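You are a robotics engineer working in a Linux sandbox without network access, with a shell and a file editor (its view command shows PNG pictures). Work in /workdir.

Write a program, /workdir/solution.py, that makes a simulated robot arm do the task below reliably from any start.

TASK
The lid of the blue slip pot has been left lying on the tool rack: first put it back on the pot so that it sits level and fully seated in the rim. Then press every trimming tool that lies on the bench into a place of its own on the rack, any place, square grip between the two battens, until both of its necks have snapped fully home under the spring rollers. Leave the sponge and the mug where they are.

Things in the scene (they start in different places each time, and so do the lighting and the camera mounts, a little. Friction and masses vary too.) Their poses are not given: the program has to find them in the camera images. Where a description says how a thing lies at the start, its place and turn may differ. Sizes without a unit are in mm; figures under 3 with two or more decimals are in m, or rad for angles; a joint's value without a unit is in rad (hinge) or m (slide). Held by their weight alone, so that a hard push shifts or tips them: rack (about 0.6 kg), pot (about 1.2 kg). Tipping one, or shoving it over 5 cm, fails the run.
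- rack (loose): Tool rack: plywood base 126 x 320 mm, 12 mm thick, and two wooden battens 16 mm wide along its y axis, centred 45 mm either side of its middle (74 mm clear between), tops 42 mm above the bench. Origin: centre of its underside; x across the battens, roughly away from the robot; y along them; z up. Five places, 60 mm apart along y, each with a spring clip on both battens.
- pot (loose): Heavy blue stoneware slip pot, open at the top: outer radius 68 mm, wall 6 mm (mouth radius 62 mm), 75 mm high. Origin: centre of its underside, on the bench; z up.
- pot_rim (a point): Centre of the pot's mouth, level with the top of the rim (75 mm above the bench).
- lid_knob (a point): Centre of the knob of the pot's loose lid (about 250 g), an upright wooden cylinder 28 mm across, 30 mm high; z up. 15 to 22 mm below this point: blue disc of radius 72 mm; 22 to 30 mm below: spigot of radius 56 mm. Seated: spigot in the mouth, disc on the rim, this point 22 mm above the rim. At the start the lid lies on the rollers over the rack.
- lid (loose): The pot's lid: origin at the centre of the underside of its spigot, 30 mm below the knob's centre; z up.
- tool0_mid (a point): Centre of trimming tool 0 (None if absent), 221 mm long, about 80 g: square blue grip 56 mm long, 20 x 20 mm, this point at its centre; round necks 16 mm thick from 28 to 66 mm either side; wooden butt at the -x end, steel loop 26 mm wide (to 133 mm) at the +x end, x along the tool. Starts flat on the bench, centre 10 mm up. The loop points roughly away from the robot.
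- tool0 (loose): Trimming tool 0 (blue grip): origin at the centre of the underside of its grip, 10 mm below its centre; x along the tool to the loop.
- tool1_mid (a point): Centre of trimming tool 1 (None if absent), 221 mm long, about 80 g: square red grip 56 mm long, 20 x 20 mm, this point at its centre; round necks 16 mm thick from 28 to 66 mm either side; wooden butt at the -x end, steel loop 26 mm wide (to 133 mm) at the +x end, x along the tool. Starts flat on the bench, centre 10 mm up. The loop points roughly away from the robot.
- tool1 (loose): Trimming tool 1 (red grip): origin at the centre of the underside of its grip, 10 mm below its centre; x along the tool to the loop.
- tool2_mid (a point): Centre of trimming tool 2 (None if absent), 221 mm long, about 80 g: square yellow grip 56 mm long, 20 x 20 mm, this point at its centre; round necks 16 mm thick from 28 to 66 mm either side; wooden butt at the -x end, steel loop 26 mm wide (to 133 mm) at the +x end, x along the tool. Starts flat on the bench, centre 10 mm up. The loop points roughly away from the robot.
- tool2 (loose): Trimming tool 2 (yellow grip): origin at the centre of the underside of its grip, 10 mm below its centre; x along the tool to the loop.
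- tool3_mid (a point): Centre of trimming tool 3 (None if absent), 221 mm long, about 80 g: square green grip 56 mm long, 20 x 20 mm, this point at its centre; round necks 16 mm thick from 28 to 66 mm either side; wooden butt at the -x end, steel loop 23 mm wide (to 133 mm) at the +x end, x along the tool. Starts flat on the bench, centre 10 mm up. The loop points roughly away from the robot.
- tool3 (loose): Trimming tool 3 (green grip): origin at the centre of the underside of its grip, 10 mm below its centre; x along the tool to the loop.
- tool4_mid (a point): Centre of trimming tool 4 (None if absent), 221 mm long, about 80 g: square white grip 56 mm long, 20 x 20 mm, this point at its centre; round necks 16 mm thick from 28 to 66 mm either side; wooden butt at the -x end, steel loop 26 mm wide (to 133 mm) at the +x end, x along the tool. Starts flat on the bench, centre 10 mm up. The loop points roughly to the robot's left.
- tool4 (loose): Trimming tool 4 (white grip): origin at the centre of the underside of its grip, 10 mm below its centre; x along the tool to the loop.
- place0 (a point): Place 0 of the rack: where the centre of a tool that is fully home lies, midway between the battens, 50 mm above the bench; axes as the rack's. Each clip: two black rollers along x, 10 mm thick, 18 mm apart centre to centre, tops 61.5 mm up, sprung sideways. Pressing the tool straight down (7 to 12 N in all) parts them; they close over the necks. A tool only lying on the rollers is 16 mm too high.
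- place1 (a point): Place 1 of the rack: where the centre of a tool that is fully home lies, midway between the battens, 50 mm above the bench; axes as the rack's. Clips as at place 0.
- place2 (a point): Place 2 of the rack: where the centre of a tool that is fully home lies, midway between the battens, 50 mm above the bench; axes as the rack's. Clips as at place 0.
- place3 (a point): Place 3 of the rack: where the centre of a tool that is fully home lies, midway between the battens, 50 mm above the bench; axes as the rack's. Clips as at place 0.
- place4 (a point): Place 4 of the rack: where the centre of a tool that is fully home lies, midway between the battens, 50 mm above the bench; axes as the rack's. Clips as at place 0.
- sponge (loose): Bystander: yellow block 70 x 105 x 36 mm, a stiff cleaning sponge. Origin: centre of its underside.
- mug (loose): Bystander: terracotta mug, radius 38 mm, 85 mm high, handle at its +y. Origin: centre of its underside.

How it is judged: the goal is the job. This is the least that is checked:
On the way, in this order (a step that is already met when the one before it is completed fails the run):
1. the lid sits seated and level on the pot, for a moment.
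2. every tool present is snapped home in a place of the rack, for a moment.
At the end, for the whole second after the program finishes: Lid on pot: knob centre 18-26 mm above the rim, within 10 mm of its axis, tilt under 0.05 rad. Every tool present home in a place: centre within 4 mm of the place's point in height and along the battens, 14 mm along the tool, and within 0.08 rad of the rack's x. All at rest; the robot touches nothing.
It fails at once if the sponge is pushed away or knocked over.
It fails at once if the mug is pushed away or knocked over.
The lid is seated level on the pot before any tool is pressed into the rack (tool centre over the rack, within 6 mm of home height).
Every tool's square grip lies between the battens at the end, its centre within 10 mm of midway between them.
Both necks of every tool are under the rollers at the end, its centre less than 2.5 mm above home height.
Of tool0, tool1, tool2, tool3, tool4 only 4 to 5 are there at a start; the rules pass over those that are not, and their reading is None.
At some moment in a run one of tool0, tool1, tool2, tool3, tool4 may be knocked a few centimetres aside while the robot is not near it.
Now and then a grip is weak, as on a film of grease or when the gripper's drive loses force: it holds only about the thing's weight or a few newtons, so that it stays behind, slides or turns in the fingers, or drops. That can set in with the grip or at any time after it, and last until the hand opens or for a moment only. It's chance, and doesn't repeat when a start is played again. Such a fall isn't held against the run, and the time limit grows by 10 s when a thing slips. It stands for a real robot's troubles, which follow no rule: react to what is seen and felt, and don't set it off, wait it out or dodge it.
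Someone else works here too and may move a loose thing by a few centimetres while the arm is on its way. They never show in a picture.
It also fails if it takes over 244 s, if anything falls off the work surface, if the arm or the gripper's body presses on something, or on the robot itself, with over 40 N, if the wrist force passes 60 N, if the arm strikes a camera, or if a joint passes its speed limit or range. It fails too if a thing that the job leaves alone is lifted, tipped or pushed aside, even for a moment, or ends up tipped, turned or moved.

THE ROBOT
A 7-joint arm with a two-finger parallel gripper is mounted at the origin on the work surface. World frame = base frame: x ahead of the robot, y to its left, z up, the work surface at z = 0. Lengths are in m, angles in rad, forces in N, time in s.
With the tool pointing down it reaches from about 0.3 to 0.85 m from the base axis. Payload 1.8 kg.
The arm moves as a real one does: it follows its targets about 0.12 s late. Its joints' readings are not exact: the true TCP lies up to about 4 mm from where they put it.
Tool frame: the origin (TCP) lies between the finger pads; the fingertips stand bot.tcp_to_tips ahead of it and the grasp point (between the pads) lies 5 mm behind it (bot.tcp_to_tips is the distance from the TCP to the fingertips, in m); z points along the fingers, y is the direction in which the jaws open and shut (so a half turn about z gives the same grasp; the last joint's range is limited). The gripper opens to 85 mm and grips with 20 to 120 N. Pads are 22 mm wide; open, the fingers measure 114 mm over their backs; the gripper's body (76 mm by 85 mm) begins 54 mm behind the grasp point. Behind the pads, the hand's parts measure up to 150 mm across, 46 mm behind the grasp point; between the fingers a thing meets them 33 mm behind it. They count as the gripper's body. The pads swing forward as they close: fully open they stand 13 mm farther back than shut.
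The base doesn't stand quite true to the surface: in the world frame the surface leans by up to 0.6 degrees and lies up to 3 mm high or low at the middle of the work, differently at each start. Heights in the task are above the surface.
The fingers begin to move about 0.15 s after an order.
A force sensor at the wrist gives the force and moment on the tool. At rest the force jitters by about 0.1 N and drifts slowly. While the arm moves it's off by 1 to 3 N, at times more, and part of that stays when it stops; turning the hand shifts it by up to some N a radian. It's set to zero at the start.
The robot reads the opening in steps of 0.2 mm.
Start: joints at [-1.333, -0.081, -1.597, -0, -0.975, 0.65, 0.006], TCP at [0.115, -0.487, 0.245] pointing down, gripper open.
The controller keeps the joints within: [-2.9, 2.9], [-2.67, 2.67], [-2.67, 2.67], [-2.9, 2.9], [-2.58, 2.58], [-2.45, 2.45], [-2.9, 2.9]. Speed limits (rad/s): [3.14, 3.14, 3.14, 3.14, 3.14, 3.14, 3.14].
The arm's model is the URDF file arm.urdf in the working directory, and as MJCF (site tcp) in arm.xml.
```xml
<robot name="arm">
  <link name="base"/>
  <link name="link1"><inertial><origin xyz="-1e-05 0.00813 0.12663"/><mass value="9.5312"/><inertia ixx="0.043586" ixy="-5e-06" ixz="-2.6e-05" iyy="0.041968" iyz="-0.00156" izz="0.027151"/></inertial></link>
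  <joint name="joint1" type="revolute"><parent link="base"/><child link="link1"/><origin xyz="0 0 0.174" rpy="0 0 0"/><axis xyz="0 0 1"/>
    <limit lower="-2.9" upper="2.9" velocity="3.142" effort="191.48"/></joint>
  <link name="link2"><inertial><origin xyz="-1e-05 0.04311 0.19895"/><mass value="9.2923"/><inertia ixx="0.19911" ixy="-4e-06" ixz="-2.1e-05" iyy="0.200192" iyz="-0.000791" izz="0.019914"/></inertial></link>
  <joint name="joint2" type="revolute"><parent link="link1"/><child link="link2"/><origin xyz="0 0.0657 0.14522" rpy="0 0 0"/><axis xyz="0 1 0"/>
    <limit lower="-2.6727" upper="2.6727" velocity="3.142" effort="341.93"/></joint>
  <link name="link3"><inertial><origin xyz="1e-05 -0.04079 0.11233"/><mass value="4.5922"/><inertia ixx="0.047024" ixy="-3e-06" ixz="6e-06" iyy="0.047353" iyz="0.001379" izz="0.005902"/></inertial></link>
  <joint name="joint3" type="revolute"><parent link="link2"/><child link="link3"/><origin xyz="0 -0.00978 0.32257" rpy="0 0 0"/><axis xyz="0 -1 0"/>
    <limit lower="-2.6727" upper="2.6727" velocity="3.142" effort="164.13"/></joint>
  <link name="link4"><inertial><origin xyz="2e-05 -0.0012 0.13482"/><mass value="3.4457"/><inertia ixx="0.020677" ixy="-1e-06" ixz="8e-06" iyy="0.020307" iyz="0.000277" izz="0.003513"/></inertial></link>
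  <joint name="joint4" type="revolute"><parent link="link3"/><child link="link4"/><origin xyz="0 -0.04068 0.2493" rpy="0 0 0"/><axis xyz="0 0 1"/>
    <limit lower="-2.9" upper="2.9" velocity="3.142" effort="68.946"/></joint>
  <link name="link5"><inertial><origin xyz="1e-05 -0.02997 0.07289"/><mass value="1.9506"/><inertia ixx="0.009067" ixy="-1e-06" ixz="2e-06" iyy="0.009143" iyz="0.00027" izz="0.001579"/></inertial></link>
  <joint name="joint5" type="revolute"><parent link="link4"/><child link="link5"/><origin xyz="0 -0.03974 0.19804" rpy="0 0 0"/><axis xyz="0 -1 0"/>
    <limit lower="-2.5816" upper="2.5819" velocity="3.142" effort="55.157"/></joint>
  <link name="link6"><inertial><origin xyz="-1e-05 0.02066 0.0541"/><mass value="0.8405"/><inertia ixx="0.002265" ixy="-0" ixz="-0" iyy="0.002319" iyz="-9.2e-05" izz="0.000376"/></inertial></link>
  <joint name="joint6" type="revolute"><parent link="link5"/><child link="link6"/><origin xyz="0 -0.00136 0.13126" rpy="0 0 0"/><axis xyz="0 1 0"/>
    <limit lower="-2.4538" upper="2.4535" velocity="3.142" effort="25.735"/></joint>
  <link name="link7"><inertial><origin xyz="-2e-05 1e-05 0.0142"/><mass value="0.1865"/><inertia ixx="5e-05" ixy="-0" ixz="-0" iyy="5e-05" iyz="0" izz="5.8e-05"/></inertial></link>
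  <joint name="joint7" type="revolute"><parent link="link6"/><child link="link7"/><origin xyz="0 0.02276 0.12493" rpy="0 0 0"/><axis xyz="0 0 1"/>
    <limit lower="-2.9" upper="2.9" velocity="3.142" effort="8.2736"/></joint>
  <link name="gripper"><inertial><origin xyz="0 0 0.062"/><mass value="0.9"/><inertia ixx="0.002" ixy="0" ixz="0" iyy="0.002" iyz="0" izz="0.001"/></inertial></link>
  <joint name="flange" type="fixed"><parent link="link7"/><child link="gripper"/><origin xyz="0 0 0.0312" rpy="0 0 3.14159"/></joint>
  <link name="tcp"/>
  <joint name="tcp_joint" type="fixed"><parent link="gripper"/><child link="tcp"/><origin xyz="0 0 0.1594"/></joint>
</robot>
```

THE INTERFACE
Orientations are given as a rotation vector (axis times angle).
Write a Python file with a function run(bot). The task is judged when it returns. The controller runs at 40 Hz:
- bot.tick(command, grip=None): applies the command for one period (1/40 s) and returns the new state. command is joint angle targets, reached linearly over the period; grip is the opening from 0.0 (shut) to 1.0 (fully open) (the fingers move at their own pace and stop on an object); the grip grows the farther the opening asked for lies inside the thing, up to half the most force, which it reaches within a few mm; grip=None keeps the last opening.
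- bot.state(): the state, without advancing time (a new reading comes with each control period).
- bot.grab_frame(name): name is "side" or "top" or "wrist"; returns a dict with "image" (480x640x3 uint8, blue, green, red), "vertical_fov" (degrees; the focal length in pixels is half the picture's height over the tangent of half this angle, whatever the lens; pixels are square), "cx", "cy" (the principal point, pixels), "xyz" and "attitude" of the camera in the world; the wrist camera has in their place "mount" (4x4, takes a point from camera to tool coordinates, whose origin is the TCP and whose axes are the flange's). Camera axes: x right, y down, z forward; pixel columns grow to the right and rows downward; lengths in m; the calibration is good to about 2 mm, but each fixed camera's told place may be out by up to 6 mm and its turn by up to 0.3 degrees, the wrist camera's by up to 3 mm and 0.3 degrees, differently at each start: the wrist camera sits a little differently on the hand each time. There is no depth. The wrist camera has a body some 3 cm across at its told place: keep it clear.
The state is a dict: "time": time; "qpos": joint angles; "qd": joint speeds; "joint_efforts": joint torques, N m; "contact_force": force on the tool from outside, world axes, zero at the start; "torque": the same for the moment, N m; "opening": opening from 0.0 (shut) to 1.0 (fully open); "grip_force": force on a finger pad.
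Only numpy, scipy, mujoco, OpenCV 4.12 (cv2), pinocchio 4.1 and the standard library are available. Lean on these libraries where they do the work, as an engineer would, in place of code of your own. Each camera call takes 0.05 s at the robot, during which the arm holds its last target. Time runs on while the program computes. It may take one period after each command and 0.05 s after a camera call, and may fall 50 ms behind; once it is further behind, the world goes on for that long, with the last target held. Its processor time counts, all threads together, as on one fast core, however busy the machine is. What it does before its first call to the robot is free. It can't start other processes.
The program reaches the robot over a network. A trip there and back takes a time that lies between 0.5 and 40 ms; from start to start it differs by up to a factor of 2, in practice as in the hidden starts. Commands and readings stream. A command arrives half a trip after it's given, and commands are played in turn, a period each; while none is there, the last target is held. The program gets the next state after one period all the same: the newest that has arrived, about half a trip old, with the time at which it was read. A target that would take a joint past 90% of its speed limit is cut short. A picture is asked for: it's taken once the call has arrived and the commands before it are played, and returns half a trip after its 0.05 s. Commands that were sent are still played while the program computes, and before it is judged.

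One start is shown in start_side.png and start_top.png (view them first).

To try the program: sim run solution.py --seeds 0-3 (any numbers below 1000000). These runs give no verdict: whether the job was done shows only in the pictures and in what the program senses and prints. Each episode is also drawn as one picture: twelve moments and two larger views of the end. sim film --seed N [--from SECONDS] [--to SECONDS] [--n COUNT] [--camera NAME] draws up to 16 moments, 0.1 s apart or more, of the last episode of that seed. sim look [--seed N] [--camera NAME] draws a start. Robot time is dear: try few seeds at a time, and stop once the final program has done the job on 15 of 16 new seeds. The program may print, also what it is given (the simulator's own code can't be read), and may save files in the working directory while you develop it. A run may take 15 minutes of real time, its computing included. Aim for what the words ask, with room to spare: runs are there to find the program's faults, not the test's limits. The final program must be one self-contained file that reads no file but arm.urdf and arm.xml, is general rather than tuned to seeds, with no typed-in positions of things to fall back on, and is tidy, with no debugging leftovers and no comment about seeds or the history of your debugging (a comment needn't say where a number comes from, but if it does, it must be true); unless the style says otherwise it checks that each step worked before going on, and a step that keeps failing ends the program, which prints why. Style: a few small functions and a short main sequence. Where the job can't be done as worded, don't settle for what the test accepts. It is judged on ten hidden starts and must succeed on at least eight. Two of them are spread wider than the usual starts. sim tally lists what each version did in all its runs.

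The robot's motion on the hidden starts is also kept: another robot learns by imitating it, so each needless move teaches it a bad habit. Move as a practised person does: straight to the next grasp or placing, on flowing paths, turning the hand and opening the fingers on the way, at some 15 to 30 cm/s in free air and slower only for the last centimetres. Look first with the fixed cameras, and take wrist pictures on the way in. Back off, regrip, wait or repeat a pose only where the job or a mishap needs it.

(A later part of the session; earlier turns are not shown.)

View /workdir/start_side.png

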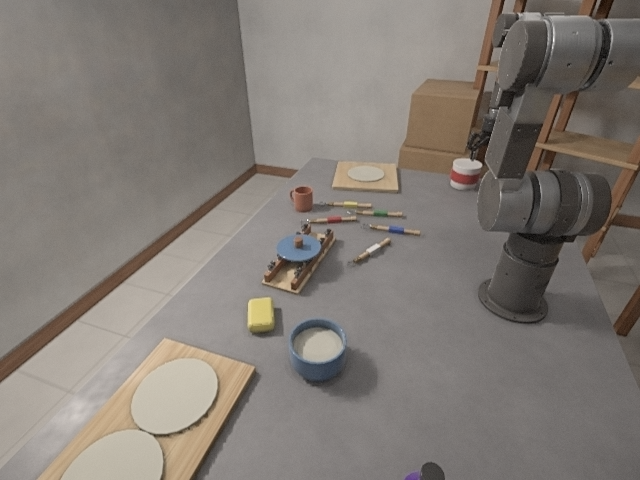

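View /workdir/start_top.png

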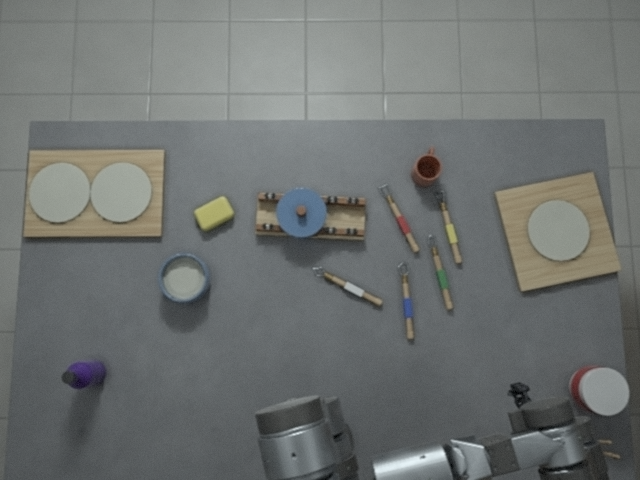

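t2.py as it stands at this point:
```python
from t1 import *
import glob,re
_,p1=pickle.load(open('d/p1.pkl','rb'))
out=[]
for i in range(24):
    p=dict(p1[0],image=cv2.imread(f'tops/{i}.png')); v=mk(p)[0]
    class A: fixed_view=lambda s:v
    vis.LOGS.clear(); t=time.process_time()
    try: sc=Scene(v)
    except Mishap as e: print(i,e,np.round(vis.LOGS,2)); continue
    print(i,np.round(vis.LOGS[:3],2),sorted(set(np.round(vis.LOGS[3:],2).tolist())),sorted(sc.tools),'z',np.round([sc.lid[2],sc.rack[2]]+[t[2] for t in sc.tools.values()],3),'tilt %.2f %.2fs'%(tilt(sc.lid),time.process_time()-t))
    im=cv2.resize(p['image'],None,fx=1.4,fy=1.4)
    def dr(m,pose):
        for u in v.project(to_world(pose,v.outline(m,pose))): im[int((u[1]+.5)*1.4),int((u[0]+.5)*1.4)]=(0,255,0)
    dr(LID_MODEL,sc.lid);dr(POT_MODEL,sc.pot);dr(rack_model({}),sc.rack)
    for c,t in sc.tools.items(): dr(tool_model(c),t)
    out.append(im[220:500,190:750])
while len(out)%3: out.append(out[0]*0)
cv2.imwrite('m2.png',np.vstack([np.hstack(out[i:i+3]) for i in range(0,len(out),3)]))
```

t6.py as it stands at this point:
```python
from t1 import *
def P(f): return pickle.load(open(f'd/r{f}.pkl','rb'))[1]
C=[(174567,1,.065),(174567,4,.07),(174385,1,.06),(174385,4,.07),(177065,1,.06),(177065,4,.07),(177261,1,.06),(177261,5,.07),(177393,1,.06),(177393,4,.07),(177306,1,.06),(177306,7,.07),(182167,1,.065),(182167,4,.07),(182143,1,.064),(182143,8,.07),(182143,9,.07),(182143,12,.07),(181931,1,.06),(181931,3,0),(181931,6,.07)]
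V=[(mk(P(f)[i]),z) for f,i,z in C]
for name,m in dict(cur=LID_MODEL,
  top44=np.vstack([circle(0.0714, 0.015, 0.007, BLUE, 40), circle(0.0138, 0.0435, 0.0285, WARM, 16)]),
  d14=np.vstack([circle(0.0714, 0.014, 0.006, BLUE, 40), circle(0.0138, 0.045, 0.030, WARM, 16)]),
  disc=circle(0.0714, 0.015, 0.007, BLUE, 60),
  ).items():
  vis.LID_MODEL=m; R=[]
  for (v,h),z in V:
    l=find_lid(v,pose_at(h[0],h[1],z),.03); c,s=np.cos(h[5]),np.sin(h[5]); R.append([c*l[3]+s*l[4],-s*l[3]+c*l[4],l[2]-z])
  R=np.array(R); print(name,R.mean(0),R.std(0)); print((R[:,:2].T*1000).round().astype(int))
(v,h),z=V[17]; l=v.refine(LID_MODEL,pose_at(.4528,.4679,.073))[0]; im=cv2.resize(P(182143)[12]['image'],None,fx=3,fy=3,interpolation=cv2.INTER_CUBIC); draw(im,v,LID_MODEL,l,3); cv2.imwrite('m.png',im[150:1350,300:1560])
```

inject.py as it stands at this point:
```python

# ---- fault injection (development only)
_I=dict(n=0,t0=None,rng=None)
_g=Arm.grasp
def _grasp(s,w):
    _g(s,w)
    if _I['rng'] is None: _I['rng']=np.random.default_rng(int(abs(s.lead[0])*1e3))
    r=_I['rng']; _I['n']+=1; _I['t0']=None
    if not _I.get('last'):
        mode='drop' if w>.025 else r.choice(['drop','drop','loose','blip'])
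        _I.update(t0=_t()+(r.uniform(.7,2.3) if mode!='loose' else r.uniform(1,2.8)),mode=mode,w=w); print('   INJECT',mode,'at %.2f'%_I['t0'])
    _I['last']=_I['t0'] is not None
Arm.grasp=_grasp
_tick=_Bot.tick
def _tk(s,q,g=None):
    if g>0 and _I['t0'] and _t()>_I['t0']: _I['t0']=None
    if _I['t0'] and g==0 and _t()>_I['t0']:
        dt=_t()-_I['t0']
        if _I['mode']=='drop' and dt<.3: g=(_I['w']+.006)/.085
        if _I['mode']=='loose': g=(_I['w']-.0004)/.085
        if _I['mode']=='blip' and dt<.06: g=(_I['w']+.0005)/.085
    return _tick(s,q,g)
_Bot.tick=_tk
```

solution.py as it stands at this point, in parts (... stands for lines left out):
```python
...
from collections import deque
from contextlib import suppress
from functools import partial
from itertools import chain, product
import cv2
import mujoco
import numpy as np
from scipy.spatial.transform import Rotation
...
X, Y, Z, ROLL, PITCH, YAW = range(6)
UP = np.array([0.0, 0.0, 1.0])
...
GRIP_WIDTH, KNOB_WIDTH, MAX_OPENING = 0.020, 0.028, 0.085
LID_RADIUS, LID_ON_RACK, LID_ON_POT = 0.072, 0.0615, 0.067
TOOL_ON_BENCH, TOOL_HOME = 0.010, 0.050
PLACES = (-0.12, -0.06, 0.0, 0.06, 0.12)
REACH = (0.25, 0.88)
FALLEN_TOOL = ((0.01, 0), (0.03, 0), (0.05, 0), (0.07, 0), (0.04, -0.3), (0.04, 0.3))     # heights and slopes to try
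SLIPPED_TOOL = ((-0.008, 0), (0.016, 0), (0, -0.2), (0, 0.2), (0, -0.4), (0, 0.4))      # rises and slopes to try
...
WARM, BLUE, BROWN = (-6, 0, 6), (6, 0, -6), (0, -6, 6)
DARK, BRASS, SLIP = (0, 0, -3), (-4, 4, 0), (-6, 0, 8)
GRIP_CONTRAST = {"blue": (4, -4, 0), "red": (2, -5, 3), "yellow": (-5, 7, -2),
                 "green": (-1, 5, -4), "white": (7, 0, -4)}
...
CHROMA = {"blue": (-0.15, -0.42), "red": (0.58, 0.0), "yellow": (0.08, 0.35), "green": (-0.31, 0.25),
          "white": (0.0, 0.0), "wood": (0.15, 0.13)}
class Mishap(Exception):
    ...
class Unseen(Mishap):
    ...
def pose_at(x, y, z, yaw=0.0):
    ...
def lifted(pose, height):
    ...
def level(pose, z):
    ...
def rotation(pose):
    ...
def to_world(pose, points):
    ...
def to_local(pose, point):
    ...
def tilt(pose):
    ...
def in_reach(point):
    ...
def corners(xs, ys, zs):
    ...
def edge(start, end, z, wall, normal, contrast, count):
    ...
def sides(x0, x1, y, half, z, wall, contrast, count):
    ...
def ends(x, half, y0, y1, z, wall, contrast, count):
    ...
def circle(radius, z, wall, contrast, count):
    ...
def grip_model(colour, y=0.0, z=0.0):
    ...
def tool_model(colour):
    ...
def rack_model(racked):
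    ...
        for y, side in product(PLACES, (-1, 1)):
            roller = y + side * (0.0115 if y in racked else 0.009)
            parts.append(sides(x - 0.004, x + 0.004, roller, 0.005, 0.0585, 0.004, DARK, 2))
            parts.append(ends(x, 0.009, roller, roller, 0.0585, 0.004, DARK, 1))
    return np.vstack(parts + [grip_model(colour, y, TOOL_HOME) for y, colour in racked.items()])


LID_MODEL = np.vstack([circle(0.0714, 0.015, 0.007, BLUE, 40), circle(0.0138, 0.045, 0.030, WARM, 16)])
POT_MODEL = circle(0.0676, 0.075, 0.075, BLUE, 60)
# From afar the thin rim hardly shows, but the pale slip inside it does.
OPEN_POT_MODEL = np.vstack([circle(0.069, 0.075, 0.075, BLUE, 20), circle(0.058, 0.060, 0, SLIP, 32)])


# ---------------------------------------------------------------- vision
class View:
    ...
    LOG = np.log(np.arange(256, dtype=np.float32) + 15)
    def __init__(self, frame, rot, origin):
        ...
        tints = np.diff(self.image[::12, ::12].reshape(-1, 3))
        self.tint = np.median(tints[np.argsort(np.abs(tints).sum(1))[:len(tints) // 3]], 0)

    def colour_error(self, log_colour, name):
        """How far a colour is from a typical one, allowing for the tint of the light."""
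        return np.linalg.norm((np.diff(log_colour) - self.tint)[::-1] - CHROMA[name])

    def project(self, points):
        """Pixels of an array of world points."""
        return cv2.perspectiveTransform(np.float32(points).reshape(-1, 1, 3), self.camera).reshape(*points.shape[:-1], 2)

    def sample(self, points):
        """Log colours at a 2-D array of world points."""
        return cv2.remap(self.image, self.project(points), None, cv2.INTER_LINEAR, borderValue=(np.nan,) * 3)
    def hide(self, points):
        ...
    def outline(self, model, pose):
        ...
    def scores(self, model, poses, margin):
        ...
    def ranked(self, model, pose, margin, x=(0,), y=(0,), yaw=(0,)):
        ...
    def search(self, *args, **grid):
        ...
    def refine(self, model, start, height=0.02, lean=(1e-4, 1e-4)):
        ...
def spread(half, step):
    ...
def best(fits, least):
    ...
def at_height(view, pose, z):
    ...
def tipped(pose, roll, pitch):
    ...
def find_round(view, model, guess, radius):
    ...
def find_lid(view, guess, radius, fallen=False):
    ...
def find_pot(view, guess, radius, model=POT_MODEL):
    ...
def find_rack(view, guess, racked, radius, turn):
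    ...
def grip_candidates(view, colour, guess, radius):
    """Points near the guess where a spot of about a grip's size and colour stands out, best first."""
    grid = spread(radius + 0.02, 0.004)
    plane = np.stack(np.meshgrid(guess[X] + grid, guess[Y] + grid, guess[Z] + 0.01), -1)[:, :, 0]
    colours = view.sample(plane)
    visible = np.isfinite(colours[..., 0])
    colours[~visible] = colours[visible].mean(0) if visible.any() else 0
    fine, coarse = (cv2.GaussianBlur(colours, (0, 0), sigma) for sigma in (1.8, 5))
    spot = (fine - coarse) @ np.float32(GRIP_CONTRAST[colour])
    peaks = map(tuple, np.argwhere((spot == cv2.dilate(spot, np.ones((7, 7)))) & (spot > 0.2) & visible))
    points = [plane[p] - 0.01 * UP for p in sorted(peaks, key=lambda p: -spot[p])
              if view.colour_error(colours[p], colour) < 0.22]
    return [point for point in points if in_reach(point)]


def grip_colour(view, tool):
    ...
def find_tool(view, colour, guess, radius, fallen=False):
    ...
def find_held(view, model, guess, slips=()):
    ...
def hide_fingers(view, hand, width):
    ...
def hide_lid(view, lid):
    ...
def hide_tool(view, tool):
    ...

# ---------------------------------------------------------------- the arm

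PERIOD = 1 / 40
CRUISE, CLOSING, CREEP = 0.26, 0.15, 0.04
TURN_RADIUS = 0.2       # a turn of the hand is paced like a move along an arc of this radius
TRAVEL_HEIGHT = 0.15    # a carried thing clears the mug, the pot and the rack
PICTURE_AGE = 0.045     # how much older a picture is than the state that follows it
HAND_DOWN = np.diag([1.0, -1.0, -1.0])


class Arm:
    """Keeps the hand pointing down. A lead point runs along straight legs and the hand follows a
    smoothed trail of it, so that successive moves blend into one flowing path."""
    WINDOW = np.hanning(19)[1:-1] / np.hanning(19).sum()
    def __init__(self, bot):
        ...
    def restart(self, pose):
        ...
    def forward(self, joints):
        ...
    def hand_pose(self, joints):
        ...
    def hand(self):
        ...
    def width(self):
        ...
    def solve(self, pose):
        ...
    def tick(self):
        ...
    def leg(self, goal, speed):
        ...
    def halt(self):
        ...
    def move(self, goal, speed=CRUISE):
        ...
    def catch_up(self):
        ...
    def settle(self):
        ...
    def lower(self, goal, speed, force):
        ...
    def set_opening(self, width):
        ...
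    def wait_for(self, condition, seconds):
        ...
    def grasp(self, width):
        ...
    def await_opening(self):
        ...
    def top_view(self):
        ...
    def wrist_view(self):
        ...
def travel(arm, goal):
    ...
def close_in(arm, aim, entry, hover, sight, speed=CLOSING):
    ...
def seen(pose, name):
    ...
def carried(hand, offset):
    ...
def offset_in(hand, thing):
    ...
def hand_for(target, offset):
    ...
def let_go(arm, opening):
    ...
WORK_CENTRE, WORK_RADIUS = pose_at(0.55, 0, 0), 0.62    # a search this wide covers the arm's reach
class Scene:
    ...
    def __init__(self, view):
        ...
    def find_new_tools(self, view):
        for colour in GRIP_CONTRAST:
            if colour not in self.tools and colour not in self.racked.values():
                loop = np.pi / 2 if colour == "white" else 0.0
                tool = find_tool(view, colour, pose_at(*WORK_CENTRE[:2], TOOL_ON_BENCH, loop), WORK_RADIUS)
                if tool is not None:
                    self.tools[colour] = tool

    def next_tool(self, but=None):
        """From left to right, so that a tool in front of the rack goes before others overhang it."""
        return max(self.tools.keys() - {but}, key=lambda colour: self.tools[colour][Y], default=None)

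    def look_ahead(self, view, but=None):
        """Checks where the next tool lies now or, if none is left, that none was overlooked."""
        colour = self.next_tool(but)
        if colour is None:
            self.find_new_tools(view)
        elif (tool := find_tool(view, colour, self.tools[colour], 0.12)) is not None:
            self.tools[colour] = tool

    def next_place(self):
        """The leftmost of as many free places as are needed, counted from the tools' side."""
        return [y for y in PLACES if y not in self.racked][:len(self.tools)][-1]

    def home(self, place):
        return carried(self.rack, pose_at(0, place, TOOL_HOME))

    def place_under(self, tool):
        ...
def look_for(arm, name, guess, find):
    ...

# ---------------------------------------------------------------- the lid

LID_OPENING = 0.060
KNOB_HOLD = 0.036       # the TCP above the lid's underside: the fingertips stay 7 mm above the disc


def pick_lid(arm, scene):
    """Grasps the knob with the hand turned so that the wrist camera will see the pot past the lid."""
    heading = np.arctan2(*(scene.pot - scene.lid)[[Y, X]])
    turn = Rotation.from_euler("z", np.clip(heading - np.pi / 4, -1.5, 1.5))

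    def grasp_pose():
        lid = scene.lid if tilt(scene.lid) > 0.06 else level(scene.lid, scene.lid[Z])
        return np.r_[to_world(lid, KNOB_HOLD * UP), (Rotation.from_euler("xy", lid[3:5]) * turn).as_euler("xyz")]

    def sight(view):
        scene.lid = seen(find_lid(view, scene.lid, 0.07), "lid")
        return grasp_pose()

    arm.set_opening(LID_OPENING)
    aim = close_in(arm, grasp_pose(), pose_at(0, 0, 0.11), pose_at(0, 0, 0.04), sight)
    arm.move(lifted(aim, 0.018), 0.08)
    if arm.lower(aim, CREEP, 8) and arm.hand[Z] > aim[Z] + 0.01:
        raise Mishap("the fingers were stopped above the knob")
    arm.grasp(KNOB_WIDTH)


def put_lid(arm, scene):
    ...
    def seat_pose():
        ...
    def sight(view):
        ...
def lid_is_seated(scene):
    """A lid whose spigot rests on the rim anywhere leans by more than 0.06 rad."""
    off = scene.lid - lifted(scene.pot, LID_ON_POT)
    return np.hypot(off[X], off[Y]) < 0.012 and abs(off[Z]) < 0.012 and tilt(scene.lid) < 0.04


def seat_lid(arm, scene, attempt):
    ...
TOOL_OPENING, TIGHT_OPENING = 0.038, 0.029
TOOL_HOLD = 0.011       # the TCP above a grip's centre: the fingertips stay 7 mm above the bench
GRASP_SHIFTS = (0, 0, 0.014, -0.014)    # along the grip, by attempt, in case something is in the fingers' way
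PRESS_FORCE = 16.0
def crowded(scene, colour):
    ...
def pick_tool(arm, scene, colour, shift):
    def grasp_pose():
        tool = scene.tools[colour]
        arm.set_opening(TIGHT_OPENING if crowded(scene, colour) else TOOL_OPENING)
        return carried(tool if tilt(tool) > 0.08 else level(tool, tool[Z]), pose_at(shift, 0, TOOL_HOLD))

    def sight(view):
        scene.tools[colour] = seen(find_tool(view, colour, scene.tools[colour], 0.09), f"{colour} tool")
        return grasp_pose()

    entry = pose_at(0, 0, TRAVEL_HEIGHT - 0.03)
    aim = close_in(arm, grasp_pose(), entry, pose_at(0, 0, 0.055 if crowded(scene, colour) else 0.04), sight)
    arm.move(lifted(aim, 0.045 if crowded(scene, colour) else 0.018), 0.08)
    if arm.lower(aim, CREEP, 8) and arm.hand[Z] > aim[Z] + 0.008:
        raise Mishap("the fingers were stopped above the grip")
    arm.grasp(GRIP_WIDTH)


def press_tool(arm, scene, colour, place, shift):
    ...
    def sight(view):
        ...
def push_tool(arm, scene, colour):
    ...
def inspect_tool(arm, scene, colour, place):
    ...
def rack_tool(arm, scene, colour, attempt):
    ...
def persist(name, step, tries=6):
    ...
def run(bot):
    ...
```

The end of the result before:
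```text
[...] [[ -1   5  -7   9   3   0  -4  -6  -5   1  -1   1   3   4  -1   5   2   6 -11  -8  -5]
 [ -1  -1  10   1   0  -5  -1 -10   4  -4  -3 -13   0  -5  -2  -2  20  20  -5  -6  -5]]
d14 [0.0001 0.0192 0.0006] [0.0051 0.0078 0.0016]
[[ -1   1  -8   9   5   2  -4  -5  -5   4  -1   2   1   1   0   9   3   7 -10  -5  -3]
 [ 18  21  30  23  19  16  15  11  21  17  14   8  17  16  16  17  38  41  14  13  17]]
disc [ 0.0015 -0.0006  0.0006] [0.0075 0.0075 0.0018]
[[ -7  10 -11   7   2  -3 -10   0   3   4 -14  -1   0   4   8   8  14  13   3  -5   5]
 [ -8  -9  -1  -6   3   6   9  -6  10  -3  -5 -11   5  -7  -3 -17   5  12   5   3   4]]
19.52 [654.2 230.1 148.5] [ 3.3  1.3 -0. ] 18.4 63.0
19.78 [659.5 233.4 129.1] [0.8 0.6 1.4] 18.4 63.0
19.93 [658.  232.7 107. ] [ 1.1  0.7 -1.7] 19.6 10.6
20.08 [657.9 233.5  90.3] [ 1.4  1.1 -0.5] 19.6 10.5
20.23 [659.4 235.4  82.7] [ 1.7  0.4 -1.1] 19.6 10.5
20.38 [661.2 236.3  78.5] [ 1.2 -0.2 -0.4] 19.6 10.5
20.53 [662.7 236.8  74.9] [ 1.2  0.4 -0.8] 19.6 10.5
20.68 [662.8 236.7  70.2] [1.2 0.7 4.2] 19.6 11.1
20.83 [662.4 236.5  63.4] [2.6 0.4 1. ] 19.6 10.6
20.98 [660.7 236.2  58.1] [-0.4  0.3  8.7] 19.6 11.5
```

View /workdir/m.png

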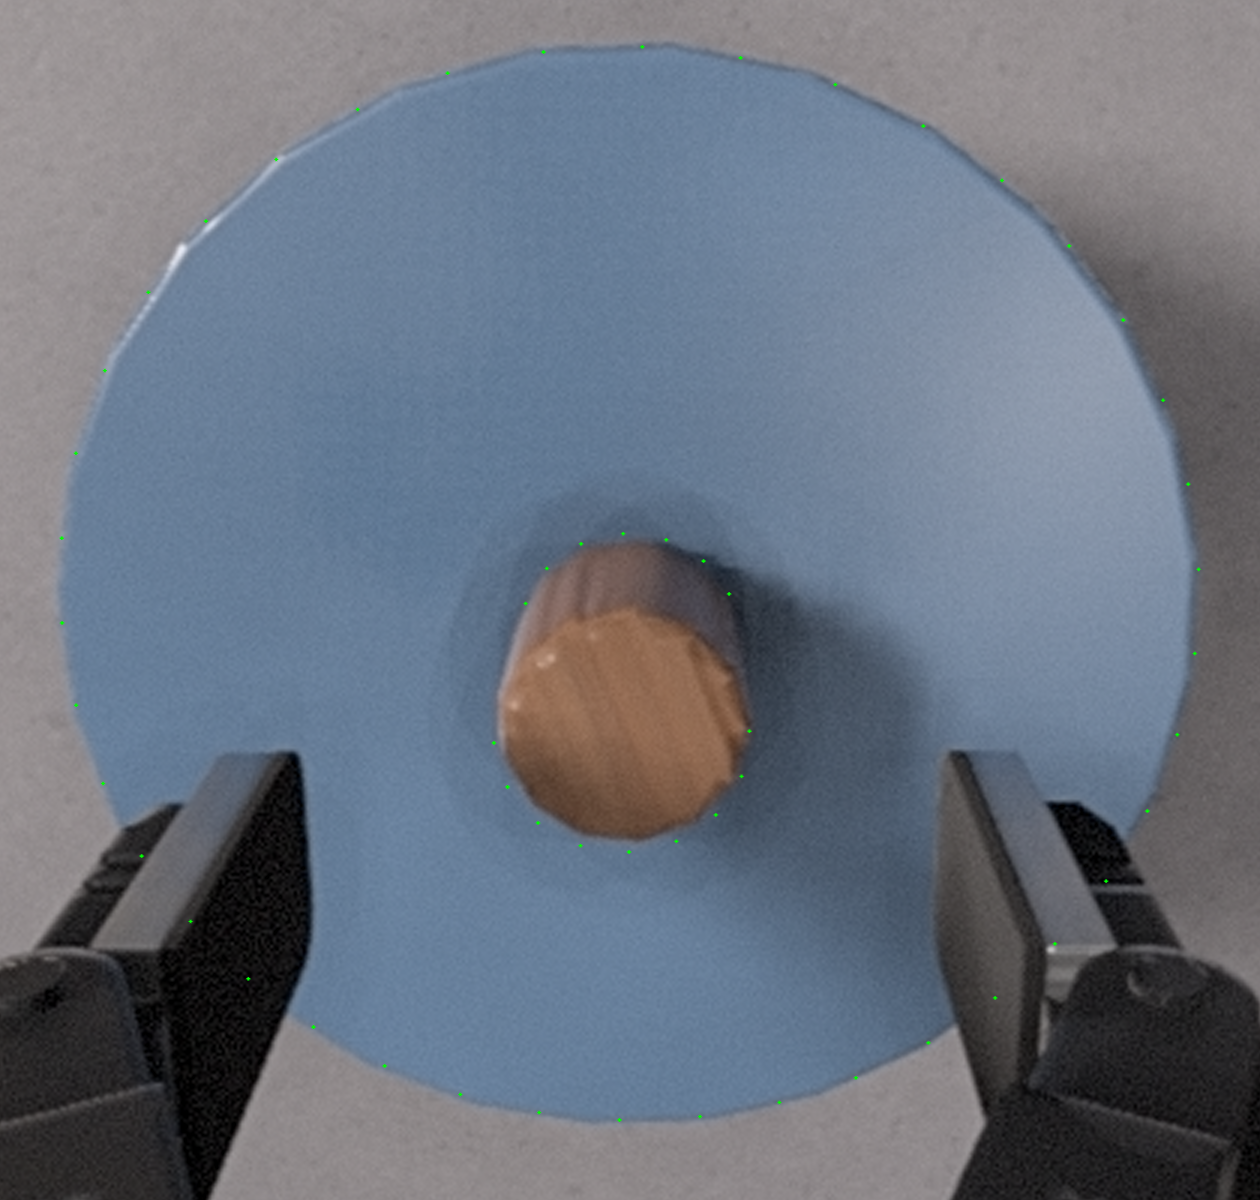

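```bash
cd /workdir; python - <<'E'
s=open('solution.py').read()
def rep(a,b):
    global s
    assert a in s,a
    s=s.replace(a,b)
def between(a,b,new):
    global s
    i=s.index(a); j=s.index(b,i) if b else len(s); s=s[:i]+new+s[j:]
rep("circle(0.0138, 0.045, 0.030, WARM, 16)","circle(0.0138, 0.0435, 0.0285, WARM, 16)")
between('        """How far a colour','\n    def project','''        """How far a colour is from a typical one, allowing for the light's tint and for more or less saturation."""
        chroma, typical = (np.diff(log_colour) - self.tint)[::-1], np.array(CHROMA[name])
        saturation = np.clip(chroma @ typical / (typical @ typical + 1e-9), 0.7, 2.5)
        return np.linalg.norm(chroma - saturation * typical)
''')
rep("colour) < 0.22]","colour) < 0.2]")
rep("PICTURE_AGE = 0.045","PICTURE_AGE = 0.048")
between("    def look_ahead","    def next_place",'''    def look_ahead(self, view, but=None):
        """Checks where the remaining tools lie now or, if none is left, that none was overlooked."""
        remaining = self.tools.keys() - {but}
        for colour in remaining:
            if (tool := find_tool(view, colour, self.tools[colour], 0.12)) is not None:
                self.tools[colour] = tool
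        if not remaining:
            self.find_new_tools(view)

''')
rep('''    def next_tool(self, but=None):''','''    def next_tool(self):''')
rep("max(self.tools.keys() - {but}, key","max(self.tools, key")
between("def pick_lid","    def grasp_pose",'''def pick_lid(arm, scene):
    """Grasps the knob with the hand turned so that the wrist camera will see the pot past the lid."""
    dx, dy = (scene.pot - scene.lid)[:2]
    yaw = np.clip(np.arctan2(dy, dx) - np.pi / 4, -1.5, 1.5) if np.hypot(dx, dy) > 0.1 else arm.lead[YAW]
    turn = Rotation.from_euler("z", yaw)

''')
rep("arm.move(lifted(aim, 0.018), 0.08)","arm.move(carried(aim, pose_at(0, 0, 0.022)), 0.08)")
rep("arm.move(lifted(aim, 0.045 if crowded(scene, colour) else 0.018), 0.08)","arm.move(carried(aim, pose_at(0, 0, 0.045 if crowded(scene, colour) else 0.018)), 0.08)")
rep("np.hypot(off[X], off[Y]) < 0.012 and","np.hypot(off[X], off[Y]) < 0.025 and")
open('solution.py','w').write(s)
s=open('inject.py').read()
rep("mode='drop' if w>.025 else r.choice(['drop','drop','loose','blip'])","mode='none' if w>.025 else 'loose'")
rep("r.uniform(1,2.8)","r.uniform(1.2,3.2)")
rep("(_I['w']-.0004)","(_I['w']-_I['e'])")
rep("mode=mode,w=w)","mode=mode,w=w,e=r.choice([.00002,.00005,.0001,.00015]))")
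rep("'at %.2f'%_I['t0'])","'at %.2f'%_I['t0'],_I['e'])")
rep("if not _I.get('last'):","if not _I.get('last') or _I['mode']=='none':")
s+='''
_fp=find_pot
def find_pot(v,*a):
    r=_fp(v,*a)
    if hasattr(v,'hand') and _I['n']==1 and r is not None:
        an=_I['rng'].uniform(0,6.28); r=r+.011*pose_at(np.cos(an),np.sin(an),0); print('   INJECT pot error',an)
    return r
'''
open('inject2.py','w').write(s)
E
export OMP_NUM_THREADS=1; python t2.py | grep -o "\['.*'\]" | awk '{print NF}' | tr '\n' ' '
cat solution.py dev_tail.py inject2.py > devi.py; sim run devi.py --seeds 7-9 > o.txt; grep -v "find_tool F\|grasp w\|find_rack" o.txt | cut -c1-190
```

```text
4 4 4 5 4 4 5 4 5 4 4 4 5 4 4 4 4 4 5 4 5 5 5 4 seed 7: ran (64.64 s, 0.47 s of it while the program computed)
  peaks (forces smoothed over 0.04 s; joint_speed as a share of its limit): {'wrist_N': 10.76, 'joint_speed': 0.23}; upsets: ['tool1 knocked at 28.5 s']
  printed:
      0.00 find_lid F0 [545.7, 158.1, 61.8, 0.002, 0.0, 0.0] s=0.85  
      0.00 find_pot F0 [462.4, 425.1, 0.0, 0.0, -0.0, -0.0] s=0.65  
      3.70 find_lid w1 [548.9, 162.0, 64.9, 0.001, -0.001, 0.0] s=0.88  
      4.93   lower stop=False z=101.0 goal=100.9 xyerr=[-0.1 -0.1]
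       INJECT none at 6.36 2e-05
      6.98 find_held w2 [472.3, 386.7, 112.4, 0.0, 0.001, 0.0] s=0.80  held [-0.3, 1.0, -36.7, -0.0, -0.0, -1.088]
      6.98 find_pot w2 [465.7, 430.2, 0.6, 0.0, 0.0, 0.0] s=0.69  
       INJECT pot error 4.2793121231960525
      7.94   lower stop=True z=115.9 goal=89.3 xyerr=[0.9 0.4]
      8.90 find_lid w4 [462.0, 420.8, 78.9, -0.065, 0.036, 0.0] s=0.69  
    seating the lid: the lid is not seated
      9.47 find_lid w5 [461.8, 420.9, 77.7, -0.055, 0.04, 0.0] s=0.72  
     10.21 find_lid w6 [462.5, 421.4, 76.8, -0.06, 0.037, 0.0] s=0.69  
     11.50   lower stop=False z=112.8 goal=112.7 xyerr=[-0.3  0.2]
       INJECT none at 13.43 0.0001
     12.97 find_held w7 [468.6, 378.7, 110.4, 0.003, 0.007, -0.002] s=0.79  held [-1.3, 1.1, -36.5, -0.0, -0.0, -1.089]
     12.97 find_pot w7 [466.2, 431.4, 1.6, 0.0, 0.0, 0.0] s=0.69  
     14.39   lower stop=True z=108.2 goal=90.1 xyerr=[0.6 0.7]
     15.35 find_lid w9 [467.4, 432.6, 71.8, 0.001, -0.004, 0.0] s=0.85  
     18.48 find_tool w10 [618.1, -209.1, 7.8, -0.0, 0.004, 0.217] s=0.84 blue 
     19.72   lower stop=False z=19.0 goal=18.8 xyerr=[-0.3 -0.4]
       INJECT loose at 22.13 2e-05
     22.59 find_held w11 None s=0.28  
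     23.38 find_held w12 None s=0.18  
     27.67   lower stop=False z=20.8 goal=20.8 xyerr=[-0.2  0. ]
    racking the blue tool: cannot see the tool in the hand
     28.82 find_tool w13 None s=0.00 blue 
     29.86 find_tool w14 None s=0.00 blue 
    racking the blue tool: cannot see the blue tool
     36.17 find_tool w16 None s=0.00 blue 
     37.20 find_tool w17 None s=0.00 blue 
    racking the blue tool: cannot see the blue tool
     43.55 find_tool w19 None s=0.00 blue 
     44.58 find_tool w20 None s=0.00 blue 
    racking the blue tool: cannot see the blue tool
     50.89 find_tool w22 None s=0.00 blue 
     51.93 find_tool w23 None s=0.00 blue 
    racking the blue tool: cannot see the blue tool
     58.28 find_tool w25 None s=0.00 blue 
     59.32 find_tool w26 None s=0.00 blue 
    racking the blue tool: cannot see the blue tool
    Giving up: racking the blue tool failed 6 times
    saved d/r184221.pkl
seed 8: ran (64.59 s, 0.43 s of it while the program computed)
  peaks (forces smoothed over 0.04 s; joint_speed as a share of its limit): {'wrist_N': 22.82, 'joint_speed': 0.46}; upsets: ['pot was moved 16 mm at 7.0 s', 'tool3 knocked at 14.0 s']
  printed:
      0.00 find_lid F0 [666.4, 143.3, 61.6, 0.001, -0.007, 0.0] s=0.82  
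      0.00 find_pot F0 [389.9, 304.7, -0.0, 0.0, -0.0, 0.0] s=0.61  
      3.93 find_lid w1 [667.1, 145.9, 61.0, 0.004, -0.011, 0.0] s=0.85  
      5.19   lower stop=False z=97.1 goal=97.0 xyerr=[-0.1 -0.1]
       INJECT none at 6.31 0.0001
      7.44 find_held w2 [415.3, 275.4, 114.7, -0.002, -0.002, 0.0] s=0.82  held [-0.7, 1.1, -36.0, 0.0, -0.0, -1.5]
      7.44 find_pot w2 [398.9, 321.9, -0.3, 0.0, -0.0, -0.0] s=0.69  
       INJECT pot error 3.29332778498751
      8.68   lower stop=True z=111.9 goal=87.7 xyerr=[0.8 0.3]
      9.65 find_lid w4 [389.2, 321.3, 76.5, 0.005, 0.055, -0.0] s=0.76  
    seating the lid: the lid is not seated
     10.22 find_lid w5 [389.8, 321.6, 74.5, 0.017, 0.038, -0.0] s=0.80  
     10.87 find_lid w6 [389.2, 321.3, 73.3, 0.007, 0.057, -0.0] s=0.74  
     12.15   lower stop=False z=109.4 goal=109.3 xyerr=[-0.1 -0.1]
       INJECT none at 14.48 0.00015
     13.65 find_held w7 [413.6, 290.3, 118.0, -0.005, -0.004, -0.002] s=0.64  held [-0.7, 3.2, -34.8, -0.0, 0.0, -1.5]
     13.65 find_pot w7 [399.4, 321.4, -0.4, 0.0, -0.0, -0.0] s=0.73  
     14.91   lower stop=True z=108.3 goal=86.5 xyerr=[1.  1.3]
     15.88 find_lid w9 [402.9, 323.7, 69.9, 0.006, -0.005, -0.0] s=0.83  
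     17.52 find_tool w10 [541.6, 93.8, 6.7, -0.0, -0.033, 1.525] s=0.84 white 
     18.78   lower stop=False z=17.9 goal=17.7 xyerr=[-0.2  0. ]
       INJECT loose at 21.96 0.0001
     21.18 find_held w11 [654.3, 232.3, 134.8, -0.001, -0.007, 0.118] s=0.76  held [-0.1, 1.2, -8.7, -0.0, -0.01, -0.002]
     23.05   lower stop=False z=44.2 goal=44.2 xyerr=[-0.2 -0.2]
     23.33 find_held w13 [660.7, 237.4, 66.1, 0.0, 0.006, 0.11] s=0.76  held [0.3, 1.1, 22.1, 0.0, 0.006, 0.0]
     23.33 inspect_tool -> False
     25.62   lower stop=True z=73.9 goal=60.1 xyerr=[-1.1 -0.2]
     25.74 push_tool -> True
     26.14 find_held w14 [662.2, 237.5, 49.8, -0.0, -0.008, 0.111] s=0.80  held [2.4, 0.1, -37.0, 0.0, -0.01, 0.002]
     26.14 inspect_tool -> True
     28.81 find_tool w15 [585.4, -242.4, 6.3, 0.0, -0.019, -0.389] s=0.83 blue 
     30.57   lower stop=False z=17.4 goal=17.3 xyerr=[-0.2  0.1]
     33.48 find_held w16 [663.9, 176.9, 133.3, 0.0, 0.004, 0.094] s=0.72  held [-1.1, 1.0, -8.7, -0.0, 0.001, 0.001]
     34.94   lower stop=True z=56.8 goal=43.7 xyerr=[-0.7  0.2]
     35.23 find_held w18 [667.7, 177.9, 49.1, -0.0, -0.007, 0.103] s=0.78  held [0.7, 1.4, -3.2, 0.0, -0.011, -0.0]
     35.23 inspect_tool -> True
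     38.07 find_tool w19 [610.4, -289.6, 6.7, -0.0, -0.014, -0.38] s=0.84 green 
     39.30   lower stop=False z=17.8 goal=17.7 xyerr=[-0.3 -0.2]
       INJECT loose at 42.07 0.0001
     42.17 find_held w20 [670.6, 117.7, 129.1, 0.0, -0.004, 0.102] s=0.69  held [-0.7, 1.0, -13.7, -0.0, -0.006, 0.001]
     43.37   lower stop=True z=67.7 goal=48.3 xyerr=[-0.   0.7]
     43.63 find_held w22 [674.9, 118.9, 49.7, -0.0, 0.011, 0.101] s=0.63  held [1.6, 1.3, -13.5, -0.0, 0.007, -0.005]
     43.63 inspect_tool -> True
     46.80 find_tool w23 [470.7, -404.8, 11.0, 0.0, -0.0, -0.282] s=0.84 yellow 
     47.98   lower stop=False z=22.2 goal=22.0 xyerr=[-0.3 -0. ]
     51.23 find_held w24 [675.7, 57.9, 129.3, -0.0, 0.009, 0.101] s=0.68  held [-1.2, 1.0, -13.8, -0.0, 0.006, 0.001]
     52.62   lower stop=True z=61.2 goal=49.6 xyerr=[-0.6 -0.2]
     52.90 find_held w26 [680.5, 58.0, 48.6, -0.0, -0.003, 0.101] s=0.71  held [1.0, 1.3, -8.6, 0.0, -0.007, -0.004]
     52.90 inspect_tool -> True
     56.19 find_tool w27 [454.0, -480.5, 7.2, -0.0, -0.012, -0.142] s=0.84 red 
     57.43   lower stop=False z=18.4 goal=18.2 xyerr=[-0.1  0.1]
       INJECT loose at 60.83 2e-05
     60.78 find_held w28 [683.2, -1.0, 133.3, 0.001, 0.001, 0.108] s=0.71  held [-0.5, 0.9, -8.8, -0.0, -0.001, 0.001]
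     62.01   lower stop=True z=67.7 goal=44.1 xyerr=[-0.2  0.6]
     62.29 find_held w30 [686.1, -1.9, 49.4, -0.0, 0.014, 0.104] s=0.61  held [0.2, 0.9, -13.8, -0.001, 0.009, -0.003]
     62.29 inspect_tool -> True
    The lid is seated and 5 tools are home.
    saved d/r184500.pkl
seed 9: ran (51.81 s, 0.48 s of it while the program computed)
  peaks (forces smoothed over 0.04 s; joint_speed as a share of its limit): {'wrist_N': 24.16, 'joint_speed': 0.22}; upsets: ['pot was moved 22 mm at 7.0 s', 'tool3 knocked at 35.2 s']
  printed:
      0.00 find_lid F0 [691.7, 52.1, 61.5, -0.004, -0.006, 0.0] s=0.86  
      0.00 find_pot F0 [412.1, 264.7, 0.0, 0.0, -0.0, 0.0] s=0.66  
      3.77 find_lid w1 [689.3, 52.7, 59.8, -0.006, -0.001, 0.0] s=0.87  
      5.07   lower stop=False z=95.9 goal=95.8 xyerr=[-0.2 -0.1]
       INJECT none at 6.42 0.0001
      7.42 find_held w2 [440.1, 235.3, 115.3, -0.003, -0.002, 0.0] s=0.83  held [-0.7, -1.2, -35.5, 0.0, 0.0, -1.5]
      7.42 find_pot w2 [387.2, 259.5, 0.0, -0.0, 0.0, 0.0] s=0.74  
       INJECT pot error 1.3890326011108372
      7.83 find_held w3 [414.1, 250.7, 107.4, 0.0, 0.0, 0.0] s=0.77  held [-0.6, -1.2, -35.6, 0.0, 0.0, -1.5]
      7.83 find_pot w3 [387.1, 258.7, 0.0, -0.0, 0.0, 0.0] s=0.68  
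       INJECT pot error 0.2814294554715093
      8.93   lower stop=True z=111.0 goal=87.6 xyerr=[-0.2  0.1]
      9.88 find_lid w5 [399.3, 262.9, 75.7, 0.025, -0.073, 0.0] s=0.83  
    seating the lid: the lid is not seated
     10.47 find_lid w6 [398.1, 263.3, 75.3, 0.017, -0.033, 0.0] s=0.85  
     12.77 find_tool w7 [442.7, -129.6, 7.7, 0.0, -0.008, 0.011] s=0.79 green 
     14.03   lower stop=False z=18.9 goal=18.7 xyerr=[-0.1 -0.1]
       INJECT loose at 17.51 0.00015
     16.57 find_held w8 [684.2, 75.6, 129.3, 0.0, 0.001, 0.094] s=0.65  held [-0.4, -1.1, -9.3, -0.0, -0.004, -0.0]
     18.42   lower stop=False z=44.2 goal=42.8 xyerr=[1.4 0. ]
     18.68 find_held w10 [687.1, 82.1, 47.3, -0.0, 0.001, 0.108] s=0.68  held [-1.2, -1.4, 5.6, -0.0, 0.001, -0.001]
     18.68 inspect_tool -> True
     20.48   lower stop=True z=72.9 goal=41.3 xyerr=[0.1 0.2]
     20.60 push_tool -> True
     21.00 find_held w11 [687.6, 82.3, 47.0, -0.0, -0.006, 0.107] s=0.74  held [1.0, -0.0, -39.3, -0.0, -0.007, -0.001]
     21.00 inspect_tool -> True
     23.28 find_tool w12 [492.7, -224.3, 5.9, 0.0, -0.004, 0.007] s=0.79 red 
     24.55   lower stop=False z=17.1 goal=16.9 xyerr=[-0.2 -0.1]
     27.07 find_held w13 [691.8, 18.4, 133.3, 0.001, 0.005, 0.109] s=0.68  held [-0.1, -1.0, -7.4, 0.0, 0.001, -0.001]
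     28.57   lower stop=True z=54.7 goal=41.1 xyerr=[-0.7 -0. ]
     28.85 find_held w15 [695.2, 22.0, 48.1, -0.0, 0.002, 0.107] s=0.70  held [2.4, -1.3, -1.8, -0.001, -0.002, -0.001]
     28.85 inspect_tool -> True
     31.62 find_tool w16 [518.4, -389.0, 8.6, 0.0, 0.008, 0.495] s=0.77 yellow 
     32.88   lower stop=False z=19.8 goal=19.6 xyerr=[-0.1  0.1]
       INJECT loose at 36.04 0.0001
     35.73 find_held w17 [697.4, -41.5, 133.0, 0.001, 0.011, 0.11] s=0.64  held [-1.2, -1.0, -10.7, 0.0, 0.011, -0.001]
     37.55   lower stop=False z=44.3 goal=44.5 xyerr=[-0.6  0. ]
     37.83 find_held w19 [702.9, -37.6, 60.6, -0.0, -0.111, 0.106] s=0.59  held [0.7, -1.1, 16.4, -0.0, -0.111, -0.002]
     37.83 inspect_tool -> False
     39.95   lower stop=True z=73.1 goal=54.6 xyerr=[-0.7 -0. ]
     40.08 push_tool -> True
     40.48 find_held w20 [702.9, -37.6, 47.6, -0.0, 0.011, 0.106] s=0.62  held [0.9, 0.1, -38.5, 0.0, 0.009, -0.0]
     40.48 inspect_tool -> True
     43.42 find_tool w21 [412.2, -484.0, 9.3, -0.0, -0.004, 0.04] s=0.79 blue 
     44.65   lower stop=False z=20.5 goal=20.3 xyerr=[-0.2  0. ]
     47.83 find_held w22 [703.7, -100.1, 133.8, 0.001, -0.003, 0.108] s=0.69  held [-0.4, -1.0, -9.0, -0.0, -0.005, -0.0]
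     49.28   lower stop=True z=57.0 goal=45.0 xyerr=[-0.6  0.3]
     49.56 find_held w24 [707.8, -98.3, 48.9, -0.0, -0.003, 0.105] s=0.75  held [2.0, -1.3, -3.3, -0.001, -0.007, -0.001]
     49.56 inspect_tool -> True
    The lid is seated and 4 tools are home.
    saved d/r184310.pkl
seed 7 drawn, picture: /workdir/pics/film_16_7.png
seed 8 drawn, picture: /workdir/pics/film_16_8.png
seed 9 drawn, picture: /workdir/pics/film_16_9.png
3 run
```

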